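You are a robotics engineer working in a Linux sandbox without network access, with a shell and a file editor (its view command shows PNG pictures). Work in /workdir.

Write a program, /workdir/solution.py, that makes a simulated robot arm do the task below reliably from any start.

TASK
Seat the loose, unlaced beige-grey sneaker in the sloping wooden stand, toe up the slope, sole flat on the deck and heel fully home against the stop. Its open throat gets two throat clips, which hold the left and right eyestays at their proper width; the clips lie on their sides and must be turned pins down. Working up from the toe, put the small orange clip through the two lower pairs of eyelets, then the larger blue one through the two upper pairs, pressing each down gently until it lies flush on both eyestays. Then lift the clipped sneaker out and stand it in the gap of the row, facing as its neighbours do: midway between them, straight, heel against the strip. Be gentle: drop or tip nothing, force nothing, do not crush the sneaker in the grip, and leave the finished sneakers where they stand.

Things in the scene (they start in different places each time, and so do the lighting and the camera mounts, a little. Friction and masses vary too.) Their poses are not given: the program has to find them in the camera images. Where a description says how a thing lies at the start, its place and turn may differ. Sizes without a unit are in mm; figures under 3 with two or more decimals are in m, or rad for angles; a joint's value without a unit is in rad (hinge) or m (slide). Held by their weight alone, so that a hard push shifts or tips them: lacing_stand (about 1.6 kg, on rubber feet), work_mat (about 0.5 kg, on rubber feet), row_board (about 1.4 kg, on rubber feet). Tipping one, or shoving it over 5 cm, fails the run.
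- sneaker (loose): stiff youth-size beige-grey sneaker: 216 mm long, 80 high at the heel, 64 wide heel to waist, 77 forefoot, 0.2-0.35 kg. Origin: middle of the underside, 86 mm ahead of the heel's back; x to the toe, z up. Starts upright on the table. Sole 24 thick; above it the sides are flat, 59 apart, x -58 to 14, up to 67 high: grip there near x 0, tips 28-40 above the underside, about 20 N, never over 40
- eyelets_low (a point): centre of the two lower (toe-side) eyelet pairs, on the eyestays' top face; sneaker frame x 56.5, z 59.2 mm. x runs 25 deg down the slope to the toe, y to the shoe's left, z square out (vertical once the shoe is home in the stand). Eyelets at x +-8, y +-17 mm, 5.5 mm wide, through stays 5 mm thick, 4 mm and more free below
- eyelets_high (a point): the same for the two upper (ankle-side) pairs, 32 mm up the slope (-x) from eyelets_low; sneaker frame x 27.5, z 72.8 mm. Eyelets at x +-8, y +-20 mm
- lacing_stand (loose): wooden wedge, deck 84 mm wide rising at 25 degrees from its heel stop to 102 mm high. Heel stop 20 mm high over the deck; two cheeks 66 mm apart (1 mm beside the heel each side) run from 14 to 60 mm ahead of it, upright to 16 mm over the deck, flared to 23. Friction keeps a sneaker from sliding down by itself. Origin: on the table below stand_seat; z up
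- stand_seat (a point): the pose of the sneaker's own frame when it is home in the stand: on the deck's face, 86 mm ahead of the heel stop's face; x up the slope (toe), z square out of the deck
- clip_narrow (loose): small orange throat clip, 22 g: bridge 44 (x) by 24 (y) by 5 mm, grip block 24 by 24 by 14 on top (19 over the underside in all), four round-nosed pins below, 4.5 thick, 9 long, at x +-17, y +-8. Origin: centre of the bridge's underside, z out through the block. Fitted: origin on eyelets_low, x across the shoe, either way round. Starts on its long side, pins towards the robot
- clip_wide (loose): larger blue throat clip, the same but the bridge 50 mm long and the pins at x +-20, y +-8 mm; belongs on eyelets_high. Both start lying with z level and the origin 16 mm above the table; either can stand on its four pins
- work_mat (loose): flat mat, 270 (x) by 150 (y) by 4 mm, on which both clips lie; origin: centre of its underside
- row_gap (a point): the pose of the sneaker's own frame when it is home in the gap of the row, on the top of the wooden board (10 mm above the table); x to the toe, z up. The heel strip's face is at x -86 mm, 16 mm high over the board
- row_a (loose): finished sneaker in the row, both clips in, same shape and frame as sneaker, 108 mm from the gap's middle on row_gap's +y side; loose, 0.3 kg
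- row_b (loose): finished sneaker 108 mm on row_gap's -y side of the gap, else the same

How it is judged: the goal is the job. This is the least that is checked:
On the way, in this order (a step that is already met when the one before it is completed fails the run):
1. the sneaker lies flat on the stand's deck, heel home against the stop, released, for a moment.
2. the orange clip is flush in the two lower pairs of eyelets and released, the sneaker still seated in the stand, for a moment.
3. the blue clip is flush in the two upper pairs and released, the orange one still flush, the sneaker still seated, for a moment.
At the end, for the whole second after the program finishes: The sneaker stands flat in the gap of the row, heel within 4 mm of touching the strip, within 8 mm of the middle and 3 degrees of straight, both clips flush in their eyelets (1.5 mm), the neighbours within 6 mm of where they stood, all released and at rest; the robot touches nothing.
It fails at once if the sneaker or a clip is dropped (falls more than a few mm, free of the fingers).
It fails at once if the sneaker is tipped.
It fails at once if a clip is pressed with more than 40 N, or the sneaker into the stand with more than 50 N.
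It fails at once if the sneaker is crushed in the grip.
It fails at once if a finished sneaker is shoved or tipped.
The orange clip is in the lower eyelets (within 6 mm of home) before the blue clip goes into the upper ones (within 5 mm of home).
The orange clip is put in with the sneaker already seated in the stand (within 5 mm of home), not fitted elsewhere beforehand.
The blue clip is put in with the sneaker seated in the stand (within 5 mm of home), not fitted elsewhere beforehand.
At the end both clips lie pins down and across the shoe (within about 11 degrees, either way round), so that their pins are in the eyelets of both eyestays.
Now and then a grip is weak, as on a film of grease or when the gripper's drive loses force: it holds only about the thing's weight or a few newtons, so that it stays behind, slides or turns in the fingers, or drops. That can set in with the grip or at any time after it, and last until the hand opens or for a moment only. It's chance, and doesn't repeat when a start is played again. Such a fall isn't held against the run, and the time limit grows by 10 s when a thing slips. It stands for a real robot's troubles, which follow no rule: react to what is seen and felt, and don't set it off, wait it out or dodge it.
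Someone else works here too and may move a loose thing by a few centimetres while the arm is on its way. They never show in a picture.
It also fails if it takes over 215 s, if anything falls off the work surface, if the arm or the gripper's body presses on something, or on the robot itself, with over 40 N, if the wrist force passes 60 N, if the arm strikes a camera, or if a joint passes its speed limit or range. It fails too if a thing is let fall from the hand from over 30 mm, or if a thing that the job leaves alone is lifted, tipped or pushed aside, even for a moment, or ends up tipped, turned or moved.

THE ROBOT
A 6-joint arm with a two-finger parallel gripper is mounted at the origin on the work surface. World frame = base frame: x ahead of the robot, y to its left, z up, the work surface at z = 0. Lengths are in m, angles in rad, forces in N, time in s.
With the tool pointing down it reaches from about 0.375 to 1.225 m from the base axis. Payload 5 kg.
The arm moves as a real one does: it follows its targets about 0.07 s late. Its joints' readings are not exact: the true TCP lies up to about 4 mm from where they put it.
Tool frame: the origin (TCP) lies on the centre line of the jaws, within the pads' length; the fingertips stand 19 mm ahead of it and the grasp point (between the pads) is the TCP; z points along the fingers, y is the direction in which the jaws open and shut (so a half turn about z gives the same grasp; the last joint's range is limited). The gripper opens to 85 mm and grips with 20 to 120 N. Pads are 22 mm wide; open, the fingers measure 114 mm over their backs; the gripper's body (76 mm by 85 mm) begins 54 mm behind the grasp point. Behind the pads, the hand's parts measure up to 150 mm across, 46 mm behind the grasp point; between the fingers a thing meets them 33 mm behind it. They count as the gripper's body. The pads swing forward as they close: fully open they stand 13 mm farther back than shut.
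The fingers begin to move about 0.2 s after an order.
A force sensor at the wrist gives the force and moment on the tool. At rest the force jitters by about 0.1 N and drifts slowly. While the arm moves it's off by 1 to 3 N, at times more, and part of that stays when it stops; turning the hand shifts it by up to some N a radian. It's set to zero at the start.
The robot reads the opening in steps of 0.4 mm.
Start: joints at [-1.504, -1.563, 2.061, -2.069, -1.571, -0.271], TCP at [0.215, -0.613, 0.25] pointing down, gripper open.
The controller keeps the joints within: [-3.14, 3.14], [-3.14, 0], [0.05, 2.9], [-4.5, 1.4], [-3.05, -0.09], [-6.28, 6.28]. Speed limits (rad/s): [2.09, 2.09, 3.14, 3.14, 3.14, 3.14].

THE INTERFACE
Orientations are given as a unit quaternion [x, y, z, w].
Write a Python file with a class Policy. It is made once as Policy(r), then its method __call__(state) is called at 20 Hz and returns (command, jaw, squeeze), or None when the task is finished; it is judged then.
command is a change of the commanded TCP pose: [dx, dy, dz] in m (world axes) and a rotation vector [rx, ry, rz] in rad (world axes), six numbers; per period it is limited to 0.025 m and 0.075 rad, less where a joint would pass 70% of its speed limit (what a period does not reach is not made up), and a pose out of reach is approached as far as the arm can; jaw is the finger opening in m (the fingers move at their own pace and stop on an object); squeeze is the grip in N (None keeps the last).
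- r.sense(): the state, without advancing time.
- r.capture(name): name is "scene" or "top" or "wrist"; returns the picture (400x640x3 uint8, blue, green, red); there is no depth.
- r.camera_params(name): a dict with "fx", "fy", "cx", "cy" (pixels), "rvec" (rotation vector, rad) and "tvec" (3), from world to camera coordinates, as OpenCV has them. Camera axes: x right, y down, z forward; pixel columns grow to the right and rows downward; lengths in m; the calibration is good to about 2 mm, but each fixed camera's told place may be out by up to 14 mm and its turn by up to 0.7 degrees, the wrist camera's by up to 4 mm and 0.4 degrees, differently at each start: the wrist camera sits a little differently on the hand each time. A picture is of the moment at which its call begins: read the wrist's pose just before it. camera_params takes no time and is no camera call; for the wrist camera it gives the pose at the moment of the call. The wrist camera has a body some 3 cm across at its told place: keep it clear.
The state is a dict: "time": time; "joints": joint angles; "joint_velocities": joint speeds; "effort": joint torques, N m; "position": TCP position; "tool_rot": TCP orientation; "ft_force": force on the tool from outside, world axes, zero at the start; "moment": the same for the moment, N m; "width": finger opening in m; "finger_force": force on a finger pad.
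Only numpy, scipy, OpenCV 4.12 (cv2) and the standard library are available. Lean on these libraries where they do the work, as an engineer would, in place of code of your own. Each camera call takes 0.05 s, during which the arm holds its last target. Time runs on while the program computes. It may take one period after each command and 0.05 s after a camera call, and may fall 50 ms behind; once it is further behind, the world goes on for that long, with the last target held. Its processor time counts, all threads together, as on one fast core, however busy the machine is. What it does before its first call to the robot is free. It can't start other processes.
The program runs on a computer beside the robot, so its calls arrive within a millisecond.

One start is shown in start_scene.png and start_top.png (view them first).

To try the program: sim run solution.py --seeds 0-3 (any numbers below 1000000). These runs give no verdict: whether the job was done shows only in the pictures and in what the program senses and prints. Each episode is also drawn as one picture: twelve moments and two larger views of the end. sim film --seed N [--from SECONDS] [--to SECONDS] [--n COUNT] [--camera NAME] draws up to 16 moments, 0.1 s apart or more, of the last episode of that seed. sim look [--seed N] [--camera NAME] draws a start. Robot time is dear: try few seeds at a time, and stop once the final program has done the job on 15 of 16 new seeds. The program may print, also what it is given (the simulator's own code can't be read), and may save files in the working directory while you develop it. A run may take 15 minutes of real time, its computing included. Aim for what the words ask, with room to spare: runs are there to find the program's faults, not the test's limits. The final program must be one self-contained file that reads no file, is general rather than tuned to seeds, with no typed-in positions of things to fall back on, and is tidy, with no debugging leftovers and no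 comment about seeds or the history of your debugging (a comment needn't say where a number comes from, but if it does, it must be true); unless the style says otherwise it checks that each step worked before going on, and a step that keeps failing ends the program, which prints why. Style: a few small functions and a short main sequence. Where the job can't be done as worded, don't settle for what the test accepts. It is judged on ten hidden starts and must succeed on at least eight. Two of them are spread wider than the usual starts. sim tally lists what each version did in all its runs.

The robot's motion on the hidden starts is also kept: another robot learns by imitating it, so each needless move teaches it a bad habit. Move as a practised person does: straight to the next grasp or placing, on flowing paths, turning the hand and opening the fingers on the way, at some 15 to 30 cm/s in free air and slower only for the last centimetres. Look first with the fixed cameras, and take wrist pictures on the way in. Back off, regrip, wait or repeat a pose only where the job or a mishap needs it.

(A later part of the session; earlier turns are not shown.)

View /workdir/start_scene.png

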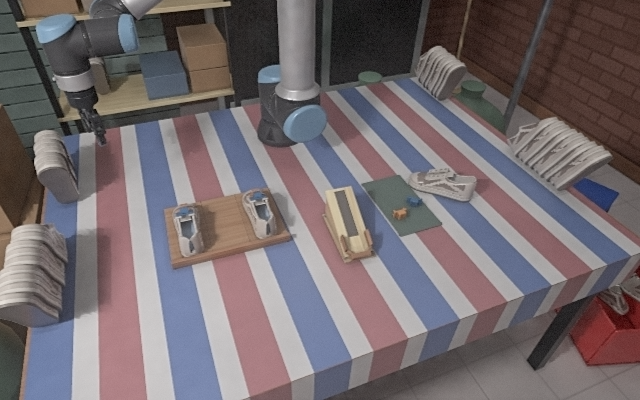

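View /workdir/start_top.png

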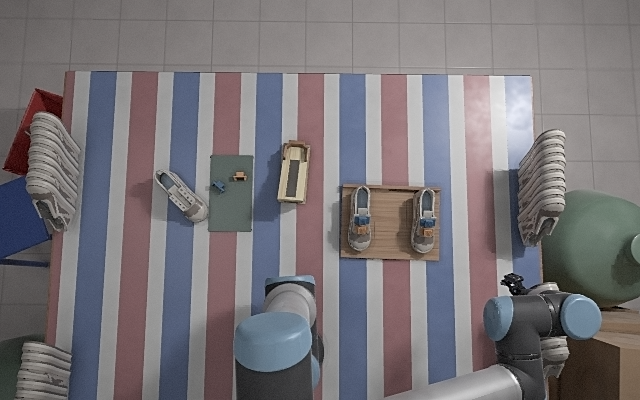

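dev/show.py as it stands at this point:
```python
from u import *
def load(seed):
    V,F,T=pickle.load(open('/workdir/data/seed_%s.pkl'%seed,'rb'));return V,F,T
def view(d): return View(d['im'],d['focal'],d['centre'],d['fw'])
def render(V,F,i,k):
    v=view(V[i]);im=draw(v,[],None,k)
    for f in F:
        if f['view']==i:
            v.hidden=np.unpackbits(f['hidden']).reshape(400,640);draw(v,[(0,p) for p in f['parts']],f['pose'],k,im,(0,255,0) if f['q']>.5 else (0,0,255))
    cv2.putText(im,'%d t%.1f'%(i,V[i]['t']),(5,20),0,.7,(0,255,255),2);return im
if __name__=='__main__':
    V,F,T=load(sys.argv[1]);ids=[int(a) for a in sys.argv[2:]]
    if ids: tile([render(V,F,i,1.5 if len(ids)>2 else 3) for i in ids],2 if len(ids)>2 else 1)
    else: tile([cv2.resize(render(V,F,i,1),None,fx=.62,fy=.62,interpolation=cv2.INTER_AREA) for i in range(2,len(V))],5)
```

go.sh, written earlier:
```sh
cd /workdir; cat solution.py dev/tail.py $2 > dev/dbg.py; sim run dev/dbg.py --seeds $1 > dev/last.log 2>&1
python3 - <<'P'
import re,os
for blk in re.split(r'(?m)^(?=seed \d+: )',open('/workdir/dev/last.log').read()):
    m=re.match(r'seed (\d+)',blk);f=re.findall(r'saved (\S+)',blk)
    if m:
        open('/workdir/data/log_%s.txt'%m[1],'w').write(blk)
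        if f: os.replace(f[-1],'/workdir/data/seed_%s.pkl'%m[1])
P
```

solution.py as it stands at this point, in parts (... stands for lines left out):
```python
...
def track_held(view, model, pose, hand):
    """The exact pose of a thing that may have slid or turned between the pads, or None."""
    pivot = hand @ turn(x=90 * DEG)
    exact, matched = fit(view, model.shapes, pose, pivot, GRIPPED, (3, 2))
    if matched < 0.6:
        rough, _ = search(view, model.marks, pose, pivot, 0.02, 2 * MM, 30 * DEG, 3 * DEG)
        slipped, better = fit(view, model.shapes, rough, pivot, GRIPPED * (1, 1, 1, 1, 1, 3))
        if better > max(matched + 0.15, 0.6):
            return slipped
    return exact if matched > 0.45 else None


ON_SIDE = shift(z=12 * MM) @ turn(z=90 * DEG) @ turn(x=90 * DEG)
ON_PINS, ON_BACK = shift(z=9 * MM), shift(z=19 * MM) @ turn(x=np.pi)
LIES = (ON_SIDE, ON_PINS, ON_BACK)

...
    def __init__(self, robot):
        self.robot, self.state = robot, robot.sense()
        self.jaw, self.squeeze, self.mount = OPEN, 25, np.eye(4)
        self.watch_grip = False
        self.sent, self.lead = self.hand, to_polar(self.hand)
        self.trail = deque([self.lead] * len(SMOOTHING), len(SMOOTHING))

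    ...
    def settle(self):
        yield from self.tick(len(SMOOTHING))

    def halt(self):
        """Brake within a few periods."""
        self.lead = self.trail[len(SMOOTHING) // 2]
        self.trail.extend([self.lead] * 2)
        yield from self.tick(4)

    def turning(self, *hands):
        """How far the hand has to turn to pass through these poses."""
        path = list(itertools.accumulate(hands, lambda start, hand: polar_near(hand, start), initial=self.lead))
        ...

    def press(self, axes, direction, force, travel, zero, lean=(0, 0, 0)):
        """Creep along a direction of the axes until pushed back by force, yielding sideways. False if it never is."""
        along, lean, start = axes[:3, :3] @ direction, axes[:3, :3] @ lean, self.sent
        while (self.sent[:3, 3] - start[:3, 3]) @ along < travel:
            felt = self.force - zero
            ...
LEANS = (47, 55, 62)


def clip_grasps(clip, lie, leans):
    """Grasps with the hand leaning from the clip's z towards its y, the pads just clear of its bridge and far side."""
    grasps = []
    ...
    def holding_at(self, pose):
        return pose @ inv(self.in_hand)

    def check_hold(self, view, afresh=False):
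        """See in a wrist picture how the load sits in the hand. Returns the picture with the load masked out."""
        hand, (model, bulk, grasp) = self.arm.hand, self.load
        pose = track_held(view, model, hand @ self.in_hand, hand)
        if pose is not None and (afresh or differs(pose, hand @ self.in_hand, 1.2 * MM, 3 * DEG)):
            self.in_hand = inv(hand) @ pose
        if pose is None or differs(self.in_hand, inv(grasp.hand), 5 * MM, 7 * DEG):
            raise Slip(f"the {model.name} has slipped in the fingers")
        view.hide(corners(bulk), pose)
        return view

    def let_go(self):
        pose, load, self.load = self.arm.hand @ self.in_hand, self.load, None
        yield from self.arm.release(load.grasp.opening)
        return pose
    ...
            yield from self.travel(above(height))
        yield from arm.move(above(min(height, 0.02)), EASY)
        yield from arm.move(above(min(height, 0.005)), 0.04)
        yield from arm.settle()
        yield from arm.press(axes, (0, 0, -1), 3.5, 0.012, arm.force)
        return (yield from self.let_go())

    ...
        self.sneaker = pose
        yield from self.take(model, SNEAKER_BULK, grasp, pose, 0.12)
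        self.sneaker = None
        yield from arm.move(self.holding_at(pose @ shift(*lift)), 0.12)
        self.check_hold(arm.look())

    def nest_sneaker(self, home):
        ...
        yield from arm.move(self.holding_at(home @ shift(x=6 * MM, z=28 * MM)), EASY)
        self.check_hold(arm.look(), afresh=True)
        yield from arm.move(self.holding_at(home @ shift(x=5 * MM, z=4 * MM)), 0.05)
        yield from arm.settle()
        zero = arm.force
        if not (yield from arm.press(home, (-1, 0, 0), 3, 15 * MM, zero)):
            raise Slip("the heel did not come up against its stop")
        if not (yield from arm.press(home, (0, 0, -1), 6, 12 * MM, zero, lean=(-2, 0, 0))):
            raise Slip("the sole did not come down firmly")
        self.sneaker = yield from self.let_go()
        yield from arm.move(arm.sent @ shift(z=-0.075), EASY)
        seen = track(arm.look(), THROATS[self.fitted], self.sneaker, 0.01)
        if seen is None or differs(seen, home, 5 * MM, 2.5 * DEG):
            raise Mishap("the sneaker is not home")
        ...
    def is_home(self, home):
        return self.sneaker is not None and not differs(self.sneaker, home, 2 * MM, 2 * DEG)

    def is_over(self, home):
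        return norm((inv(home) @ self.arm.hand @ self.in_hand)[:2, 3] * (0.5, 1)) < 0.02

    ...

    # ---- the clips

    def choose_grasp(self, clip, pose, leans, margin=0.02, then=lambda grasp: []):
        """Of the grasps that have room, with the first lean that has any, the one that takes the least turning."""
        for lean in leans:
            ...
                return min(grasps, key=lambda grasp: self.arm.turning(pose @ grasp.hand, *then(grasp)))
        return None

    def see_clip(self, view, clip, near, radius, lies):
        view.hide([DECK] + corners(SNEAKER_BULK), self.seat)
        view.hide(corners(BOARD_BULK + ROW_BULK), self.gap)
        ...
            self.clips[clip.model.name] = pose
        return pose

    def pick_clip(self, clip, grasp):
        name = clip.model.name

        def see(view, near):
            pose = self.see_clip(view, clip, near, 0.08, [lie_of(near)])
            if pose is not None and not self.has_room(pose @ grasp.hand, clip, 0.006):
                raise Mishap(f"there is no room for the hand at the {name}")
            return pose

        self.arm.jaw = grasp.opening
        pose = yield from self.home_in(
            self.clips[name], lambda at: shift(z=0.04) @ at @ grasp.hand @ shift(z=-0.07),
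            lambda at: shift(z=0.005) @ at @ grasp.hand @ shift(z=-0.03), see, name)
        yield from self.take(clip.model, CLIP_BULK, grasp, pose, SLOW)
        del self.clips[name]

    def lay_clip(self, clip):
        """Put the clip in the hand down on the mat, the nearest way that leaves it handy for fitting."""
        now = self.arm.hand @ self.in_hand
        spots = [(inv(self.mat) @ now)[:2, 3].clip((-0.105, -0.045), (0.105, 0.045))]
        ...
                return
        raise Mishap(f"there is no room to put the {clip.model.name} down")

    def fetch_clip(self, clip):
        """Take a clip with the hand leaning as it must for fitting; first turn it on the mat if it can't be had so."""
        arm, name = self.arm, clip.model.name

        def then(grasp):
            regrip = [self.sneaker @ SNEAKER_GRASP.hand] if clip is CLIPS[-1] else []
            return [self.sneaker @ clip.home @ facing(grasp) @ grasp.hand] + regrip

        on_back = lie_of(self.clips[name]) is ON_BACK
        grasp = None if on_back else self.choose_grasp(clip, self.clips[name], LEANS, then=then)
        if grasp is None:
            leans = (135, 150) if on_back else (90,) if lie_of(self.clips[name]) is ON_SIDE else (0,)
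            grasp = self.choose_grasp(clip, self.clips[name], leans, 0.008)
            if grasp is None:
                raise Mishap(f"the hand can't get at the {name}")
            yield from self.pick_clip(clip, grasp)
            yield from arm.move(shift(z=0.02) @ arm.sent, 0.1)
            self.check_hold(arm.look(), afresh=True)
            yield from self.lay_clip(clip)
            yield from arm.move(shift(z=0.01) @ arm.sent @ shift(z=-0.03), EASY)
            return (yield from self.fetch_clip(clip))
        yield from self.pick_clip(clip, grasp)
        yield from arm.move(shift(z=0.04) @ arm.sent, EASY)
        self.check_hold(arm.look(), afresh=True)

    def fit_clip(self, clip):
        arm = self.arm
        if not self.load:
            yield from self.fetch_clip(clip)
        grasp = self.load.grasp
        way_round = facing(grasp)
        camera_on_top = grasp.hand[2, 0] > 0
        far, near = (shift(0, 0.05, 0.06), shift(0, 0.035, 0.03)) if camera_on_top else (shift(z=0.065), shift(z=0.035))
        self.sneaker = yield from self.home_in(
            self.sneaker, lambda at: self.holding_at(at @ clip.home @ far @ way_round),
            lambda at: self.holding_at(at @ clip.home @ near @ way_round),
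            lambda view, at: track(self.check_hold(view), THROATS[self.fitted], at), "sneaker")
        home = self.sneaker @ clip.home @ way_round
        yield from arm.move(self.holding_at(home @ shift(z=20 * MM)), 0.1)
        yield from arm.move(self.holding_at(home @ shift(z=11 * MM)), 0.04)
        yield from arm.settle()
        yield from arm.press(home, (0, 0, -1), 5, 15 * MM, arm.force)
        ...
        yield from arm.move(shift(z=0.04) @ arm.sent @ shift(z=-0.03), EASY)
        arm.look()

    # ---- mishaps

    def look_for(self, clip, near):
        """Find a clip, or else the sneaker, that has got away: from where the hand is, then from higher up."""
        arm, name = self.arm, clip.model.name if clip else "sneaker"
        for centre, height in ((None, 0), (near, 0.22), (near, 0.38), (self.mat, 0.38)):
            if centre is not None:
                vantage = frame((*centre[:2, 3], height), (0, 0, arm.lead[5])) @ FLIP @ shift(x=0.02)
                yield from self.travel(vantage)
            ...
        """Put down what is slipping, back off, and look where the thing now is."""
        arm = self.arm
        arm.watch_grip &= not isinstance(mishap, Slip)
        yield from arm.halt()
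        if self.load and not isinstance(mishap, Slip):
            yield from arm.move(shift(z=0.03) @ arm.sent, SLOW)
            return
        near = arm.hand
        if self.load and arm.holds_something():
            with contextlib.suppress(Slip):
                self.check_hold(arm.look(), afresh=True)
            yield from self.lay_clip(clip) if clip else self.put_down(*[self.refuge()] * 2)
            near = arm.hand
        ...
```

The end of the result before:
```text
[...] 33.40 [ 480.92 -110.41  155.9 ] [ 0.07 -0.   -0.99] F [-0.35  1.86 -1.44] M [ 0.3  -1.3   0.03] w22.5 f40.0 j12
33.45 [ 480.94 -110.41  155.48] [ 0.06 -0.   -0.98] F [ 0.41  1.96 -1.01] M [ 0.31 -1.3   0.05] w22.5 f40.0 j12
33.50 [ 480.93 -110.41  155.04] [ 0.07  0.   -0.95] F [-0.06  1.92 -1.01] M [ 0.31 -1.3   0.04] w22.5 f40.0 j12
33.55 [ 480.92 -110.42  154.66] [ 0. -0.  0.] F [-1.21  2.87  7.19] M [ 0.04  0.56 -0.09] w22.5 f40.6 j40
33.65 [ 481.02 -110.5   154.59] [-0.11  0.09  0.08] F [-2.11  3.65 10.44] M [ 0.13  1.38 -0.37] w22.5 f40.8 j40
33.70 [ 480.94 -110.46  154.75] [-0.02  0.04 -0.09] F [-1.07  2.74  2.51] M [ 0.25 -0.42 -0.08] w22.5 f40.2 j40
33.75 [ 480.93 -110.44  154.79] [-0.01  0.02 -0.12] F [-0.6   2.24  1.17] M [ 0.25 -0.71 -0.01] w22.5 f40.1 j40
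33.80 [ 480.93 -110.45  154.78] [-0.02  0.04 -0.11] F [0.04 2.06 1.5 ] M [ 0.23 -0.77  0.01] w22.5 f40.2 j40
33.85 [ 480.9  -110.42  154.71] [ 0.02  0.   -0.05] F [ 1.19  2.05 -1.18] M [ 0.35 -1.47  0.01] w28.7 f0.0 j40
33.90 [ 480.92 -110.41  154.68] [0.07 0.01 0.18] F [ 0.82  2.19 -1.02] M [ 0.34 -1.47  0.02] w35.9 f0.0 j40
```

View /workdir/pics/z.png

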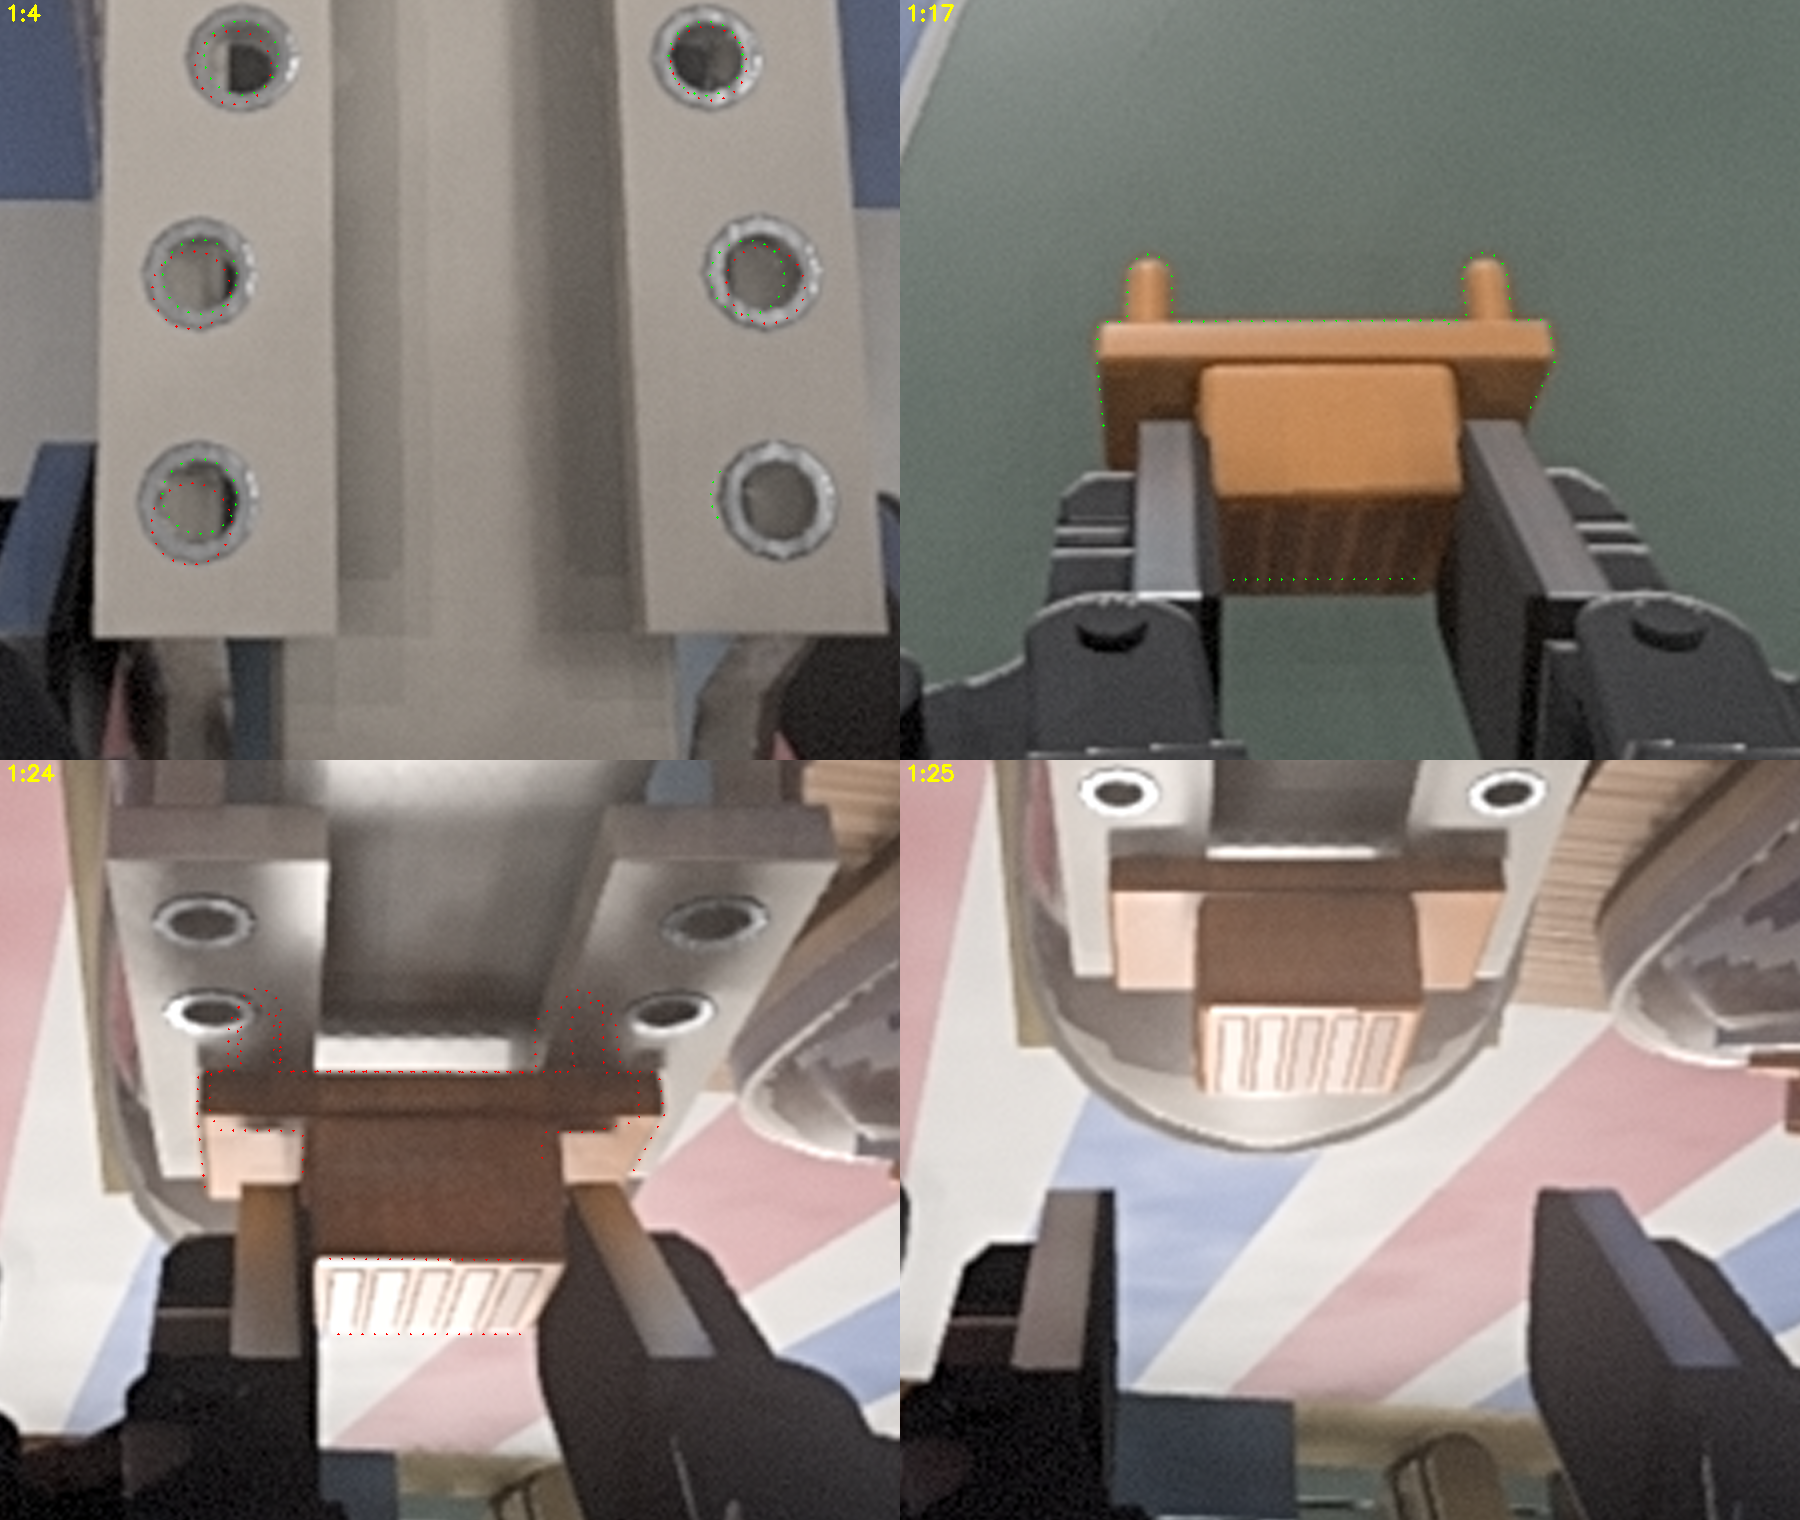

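```bash
cd /workdir; python3 - <<'E'
s=open('/workdir/solution.py').read()
def rep(a,b):
    global s
    assert a in s,a
    s=s.replace(a,b)
def between(a,b,new):
    global s
    i=s.index(a);j=s.index(b,i);s=s[:i]+new+s[j:]
between("    exact, matched = fit(view, model.shapes, pose, pivot, GRIPPED, (3, 2))","ON_SIDE =",'''    exact, matched = fit(view, model.shapes, pose, pivot, GRIPPED, (3, 2))
    if matched < 0.55:
        rough, _ = search(view, model.marks, pose, pivot, 0.03, 2 * MM, 39 * DEG, 3 * DEG)
        for guess in (pose, rough):
            slipped, better = fit(view, model.shapes, guess, pivot, GRIPPED * (2, 2, 1, 1, 1, 3), (8, 5, 3, 2))
            if better > max(matched + 0.15, 0.5):
                exact, matched = slipped, better - 0.15
    return exact if matched > 0.35 else None


''')
between("    def halt(self)","    def turning",'')
between("    def turning","    def press",'''    def turning(self, hand):
        """How far the hand has to turn to reach a pose."""
        return norm((polar_near(hand, self.lead) - self.lead)[3:])

''')
rep('''        along, lean, start = axes''','''        self.watch_grip = False
        along, lean, start = axes''')
between("def clip_grasps","class Job",'''def clip_grasps(clip, lie, lean):
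    """Grasps that lean from the clip's z towards its y, with the pads just clear of its bridge and its far side."""
    y = -9.5 + 18.5 * np.sin(lean) + 11 * abs(np.cos(lean))
    z, width = (-8, 2 * clip.half_length) if lie is ON_BACK else (7.5 + 18.5 * np.cos(lean) + 11 * np.sin(lean), 24)
    hand = shift(0, y * MM, z * MM) @ turn(x=-lean) @ turn(z=90 * DEG) @ FLIP
    return Grasp(hand, width * MM, 40, (width + 16) * MM)


''')
rep("def clip_grasps","def clip_grasp");rep("Grasps that lean from","A grasp that leans from")
between("    def check_hold","    def let_go",'''    def check_hold(self, view, afresh=False):
        """See in a wrist picture that the load has not slipped. Returns the picture with the load masked out."""
        hand, (model, bulk, grasp) = self.arm.hand, self.load
        pose = track_held(view, model, hand @ self.in_hand, hand)
        slipped = pose is None or differs(pose, hand @ self.in_hand, (3 if afresh else 2) * MM, 3.5 * DEG)
        if pose is not None and (afresh or slipped):
            self.in_hand = inv(hand) @ pose
        if slipped:
            raise Slip(f"the {model.name} has slipped in the fingers")
        view.hide(corners(bulk), pose)
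        return view

''')
rep('''        yield from arm.move(self.holding_at(pose @ shift(*lift)), 0.12)
        self.check_hold(arm.look())''','''        yield from arm.move(self.holding_at(pose @ shift(*lift)), 0.12)
        self.check_hold(arm.look(), afresh=True)''')
between("        if not (yield from arm.press(home, (-1","        self.sneaker = yield from self.let_go",'''        yield from arm.press(home, (-1, 0, 0), 3, 12 * MM, zero)
        yield from arm.press(home, (0, 0, -1), 6, 10 * MM, zero, lean=(-2, 0, 0))
''')
between("        seen = track(arm.look(), THROATS","    def is_over",'''        self.sneaker = track(arm.look(), THROATS[self.fitted], self.sneaker, 0.01)
        if not self.is_home(home):
            raise Mishap("the sneaker is not home")

    def is_home(self, home):
        return self.sneaker is not None and not differs(self.sneaker, home, 3 * MM, 2 * DEG)

''')
between("    def choose_grasp","    def see_clip",'''    def choose_grasp(self, clip, pose, leans, margin):
        """The first of the leans that has room, as (grasp, the clip's pose the way round that it is for), or None."""
        lie = lie_of(pose)
        ways = [pose] if lie is ON_SIDE else [pose, pose @ turn(z=np.pi)]
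        for lean in leans:
            grasp = clip_grasp(clip, lie, lean * DEG)
            for way in sorted(ways, key=lambda at: self.arm.turning(at @ grasp.hand)):
                if self.has_room(way @ grasp.hand, clip, margin):
                    return grasp, way
        return None

''')
rep("def pick_clip(self, clip, grasp):\n","def pick_clip(self, clip, grasp, pose, lift):\n")
rep('''            if pose is not None and not self.has_room(pose @ grasp.hand, clip, 0.006):
                raise Mishap(f"there is no room for the hand at the {name}")
            return pose

        self.arm.jaw = grasp.opening
        pose = yield from self.home_in(
            self.clips[name], lambda''','''            if seen is not None and lie_of(near) is not ON_SIDE and seen[:3, 0] @ near[:3, 0] < 0:
                seen = seen @ turn(z=np.pi)
            if seen is not None and not self.has_room(seen @ grasp.hand, clip, 0.006):
                raise Mishap(f"there is no room for the hand at the {name}")
            return seen

        arm.jaw = grasp.opening
        pose = yield from self.home_in(
            pose, lambda''')
rep('''        name = clip.model.name

        def see(view, near):
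            pose = self.see''','''        arm, name = self.arm, clip.model.name

        def see(view, near):
            seen = self.see''')
rep('''        del self.clips[name]
''','''        del self.clips[name]
        yield from arm.move(shift(z=lift) @ arm.sent, EASY)
        self.check_hold(arm.look(), afresh=True)
''')
between("    def fetch_clip","    # ---- mishaps",'''    def fetch_clip(self, clip):
        """Take a clip with the hand leaning as it must for fitting; first turn it on the mat if it can't be had so."""
        arm, name = self.arm, clip.model.name
        lie = lie_of(self.clips[name])
        choice = lie is not ON_BACK and self.choose_grasp(clip, self.clips[name], LEANS, 0.02)
        if not choice:
            leans = (135, 150) if lie is ON_BACK else (90,) if lie is ON_SIDE else (0,)
            if choice := self.choose_grasp(clip, self.clips[name], leans, 0.007):
                yield from self.pick_clip(clip, *choice, lift=0.025)
                yield from self.lay_clip(clip)
                yield from arm.move(shift(z=0.01) @ arm.sent @ shift(z=-0.03), EASY)
                choice = self.choose_grasp(clip, self.clips[name], LEANS, 0.015)
        if not choice:
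            raise Mishap(f"the hand can't get at the {name}")
        yield from self.pick_clip(clip, *choice, lift=0.04)

    def fit_clip(self, clip):
        arm = self.arm
        if not self.load:
            yield from self.fetch_clip(clip)
        self.sneaker = yield from self.home_in(
            self.sneaker, lambda at: self.holding_at(at @ clip.home @ shift(z=0.065)),
            lambda at: self.holding_at(at @ clip.home @ shift(z=0.03)),
            lambda view, at: track(self.check_hold(view), THROATS[self.fitted], at), "sneaker")
        home = self.sneaker @ clip.home
        yield from arm.move(self.holding_at(home @ shift(z=20 * MM)), 0.1)
        yield from arm.move(self.holding_at(home @ shift(z=11 * MM)), 0.04)
        yield from arm.settle()
        yield from arm.press(home, (0, 0, -1), 5, 15 * MM, arm.force)
        view = arm.look()
        view.hide([box((-24, 24), (-14, 14), (-12, -5))], home)
        self.check_hold(view)
        if abs((inv(home) @ arm.hand @ self.in_hand)[2, 3]) > 2.5 * MM:
            raise Mishap(f"the pins of the {clip.model.name} missed the eyelets")
        yield from self.let_go()
        self.fitted += 1
        yield from arm.move(shift(z=0.04) @ arm.sent @ shift(z=-0.03), EASY)
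        track(arm.look(), THROATS[self.fitted], self.sneaker, 0.005)

''')
rep("        yield from arm.halt()\n","        yield from arm.settle()\n")
rep('''            with contextlib.suppress(Slip):
''','''            if clip and apart(arm.hand, self.sneaker @ clip.home) < 0.06:
                yield from arm.move(shift(z=0.025) @ arm.sent, SLOW)
            with contextlib.suppress(Slip):
''')
open('/workdir/solution.py','w').write(s)
E
time bash dev/go.sh 1; cat dev/last.log; python3 dev/show.py 1
```

View /workdir/pics/z.png

```text
seed 1: ran (43.03 s, 0.42 s of it while the program computed)
  peaks (forces smoothed over 0.04 s; joint_speed as a share of its limit): {'wrist_N': 16.45, 'joint_speed': 0.51}
  printed:
    5.42  track sneaker v2 s1.00 q0.89 [14.5  6.5 -0. ] [0.  0.  0.9] z-0.0 37ms
    5.88  track sneaker v3 s1.00 q0.85 [ 0.3 -0.1  0.3] [-0.  0. -0.] z0.2 31ms
    7.12  grip w58.8 f28.6 off [-0.1 -0.1 -0.1] [ 0. -0.  0.] F [-0.1 -0.   2.1] q [ 0.6 -1.4  2.3 -2.5 -1.6  2.1]
    7.62  held sneaker v4 s1.00 q0.86 [ 0.1 -0.   0.2] [ 0.  0. -0.] 8ms
    9.62  held sneaker v5 s1.00 q0.88 [ 0.2 -0.2 -0.5] [-0.1 -0.2  0.1] 4ms
    9.62  track stand v5 s0.97 q0.98 [-2.9 17.9  2.4] [-0.4  0.1 -0.6] z49.9 35ms
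    10.03  held sneaker v6 s0.97 q0.87 [ 0.1 -0.2 -0.4] [-0.1 -0.1  0.1] 12ms
    10.03  track stand v6 s0.87 q0.98 [-0.1 -0.1 -0.1] [-0.   0.1  0.2] z49.8 35ms
    10.53  held sneaker v7 s0.87 q0.89 [ 0.  -0.1 -0.4] [-0.1 -0.1  0.1] 8ms
    12.03  press (-1, 0, 0) True moved [-4.1 -0.  -0. ] F [ 4.5 -0.2  1.3] lag [-0.7  0.1  0.2]
    12.53  press (0, 0, -1) True moved [-0.2  0.  -3. ] F [ 8.2 -1.5  6.4] lag [-0.1  0.1 -0.3]
    13.38  track sneaker v8 s1.00 q0.87 [ 0.4 -0.3 -1.3] [0.  0.1 0. ] z49.8 31ms
    14.82  see orange clip v9 s1.00 q0.78 [-15.1  -1.2   8. ] [ 0.  13.6  0. ] z14.8 47ms
    15.32  see orange clip v10 s1.00 q0.72 [-0.4  0.3 -0.1] [-0.  -0.1 -0. ] z15.2 43ms
    16.52  grip w22.5 f40.1 off [-0.  -0.  -0.2] [ 0. -0.  0.] F [-0.4  1.   2.6] q [ 0.1 -1.   1.8 -1.6 -1.6  3.1]
    16.77  held orange clip v11 s1.00 q0.66 [-0.  -0.  -0.2] [0.7 0.  0.1] 4ms
    19.27  held orange clip v12 s1.00 q0.75 [ 0.2 -0.2  0.4] [-0.9  0.1 -0. ] 7ms
    19.27  track sneaker v12 s0.90 q0.88 [ 0.2  0.2 -0.8] [-0.1  0.1 -0.3] z49.1 35ms
    19.57  held orange clip v13 s0.90 q0.71 [ 0.2 -0.1  0.3] [-0.3  0.   0.1] 7ms
    19.57  track sneaker v13 s0.89 q0.90 [-0.5  0.   0.6] [0.  0.1 0.1] z49.5 35ms
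    21.73  press (0, 0, -1) True moved [  0.   -0.1 -11.3] F [-0.4 -2.   7.3] lag [ 0.   0.1 -0.6]
    21.73  held orange clip v14 s0.31 q0.45 [ 0.1 -0.6  0.4] [-0.8  0.   0. ] 41ms
    22.52  track sneaker v15 s0.61 q0.77 [ 0.4  0.1 -0.7] [ 0.   0.2 -0.1] z49.0 27ms
    24.27  see blue clip v16 s0.61 q0.82 [  3.   -1.1 -17.3] [ 0.1  0.7 -0. ] z14.9 46ms
    24.82  see blue clip v17 s0.61 q0.80 [ 0.2 -1.3 -1.2] [ 0.1 -0.6 -0. ] z13.7 46ms
    26.07  grip w22.5 f41.0 off [ 0.1 -0.  -0.1] [0. 0. 0.] F [-2.   2.2  4.4] q [ 0.5 -1.3  2.5 -2.8 -2.3  1.6]
    26.32  held blue clip v18 s0.61 q0.66 [0.3 1.6 0.7] [0.5 0.1 0.1] 8ms
    27.98  held blue clip v19 s0.61 q0.79 [-0.1 -0.4 -0.1] [0.8 0.1 0.1] 7ms
    27.98  track sneaker v19 s0.71 q0.84 [ 0.7  0.5 -1.3] [-0.   0.1 -0.1] z48.5 35ms
    28.27  held blue clip v20 s0.71 q0.61 [-0.1 -0.4  0.2] [-0.4  0.1  0. ] 7ms
    28.27  track sneaker v20 s0.60 q0.81 [-0.1 -0.4  0.2] [-0.   0.1 -0.1] z48.6 35ms
    30.32  press (0, 0, -1) True moved [  0.1   0.3 -10.1] F [-0.6  0.8  5.2] lag [-0.  -0.1 -0.6]
    30.32  held blue clip v21 s0.60 q0.83 [-0.1 -1.   0. ] [-1.1  0.1 -0.1] 8ms
    31.12  track sneaker v22 s0.16 q0.47 None 27ms
    33.58  track sneaker v23 s0.96 q0.38 None 39ms
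    33.77  track sneaker v24 s0.97 q0.50 None 39ms
    33.98  track sneaker v25 s0.97 q0.53 [-1.3 -0.  -0.1] [0.2 0.1 0.5] z48.0 35ms
    34.38  track sneaker v26 s0.97 q0.58 [ 0.2 -0.2 -0.3] [0.  0.  0.2] z47.8 44ms
    35.62  grip w58.8 f29.3 off [-0.  -0.1 -0.1] [ 0. -0.  0.] F [-1.9  0.2  3. ] q [-0.4 -1.4  2.2 -2.  -1.8  2.6]
    36.02  held sneaker v27 s0.97 q0.83 [-0.6 -0.1  1.4] [ 0.   0.5 -0.2] 7ms
    37.27  held sneaker v28 s0.97 q0.65 [1.2 0.4 0. ] [ 0.4 -0.5  0.1] 10ms
    37.27  track row v28 s0.53 q0.82 [-9.  17.8  0. ] [-0.3 -0.1  2.3] z10.0 47ms
    37.62  held sneaker v29 s0.53 q0.62 [ 1.4  0.4 -0.4] [ 0.3 -0.7  0. ] 11ms
    37.62  track row v29 s0.87 q0.67 [-0.  -0.3 -0.2] [-0.2 -0.1  0. ] z9.8 47ms
    38.08  held sneaker v30 s0.87 q0.65 [ 1.4  0.3 -0.5] [ 0.2 -0.7  0. ] 11ms
    39.67  press (-1, 0, 0) True moved [-4.8  0.  -0. ] F [ 6.7 -0.   1.6] lag [-0.6  0.2  0.2]
    40.38  press (0, 0, -1) True moved [ 0.2  0.1 -4.4] F [ 6.8 -4.8 15.7] lag [-0.2  0.  -0.4]
    41.23  track sneaker v31 s0.81 q0.69 [ 0.4 -0.8 -0.9] [ 0.2 -0.3  0.3] z8.3 39ms
    saved /workdir/data/run_340532029222.pkl
seed 1 drawn, picture: /workdir/pics/film_21_1.png
1 run

real	1m4.662s
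user	0m0.051s
sys	0m0.022s
```

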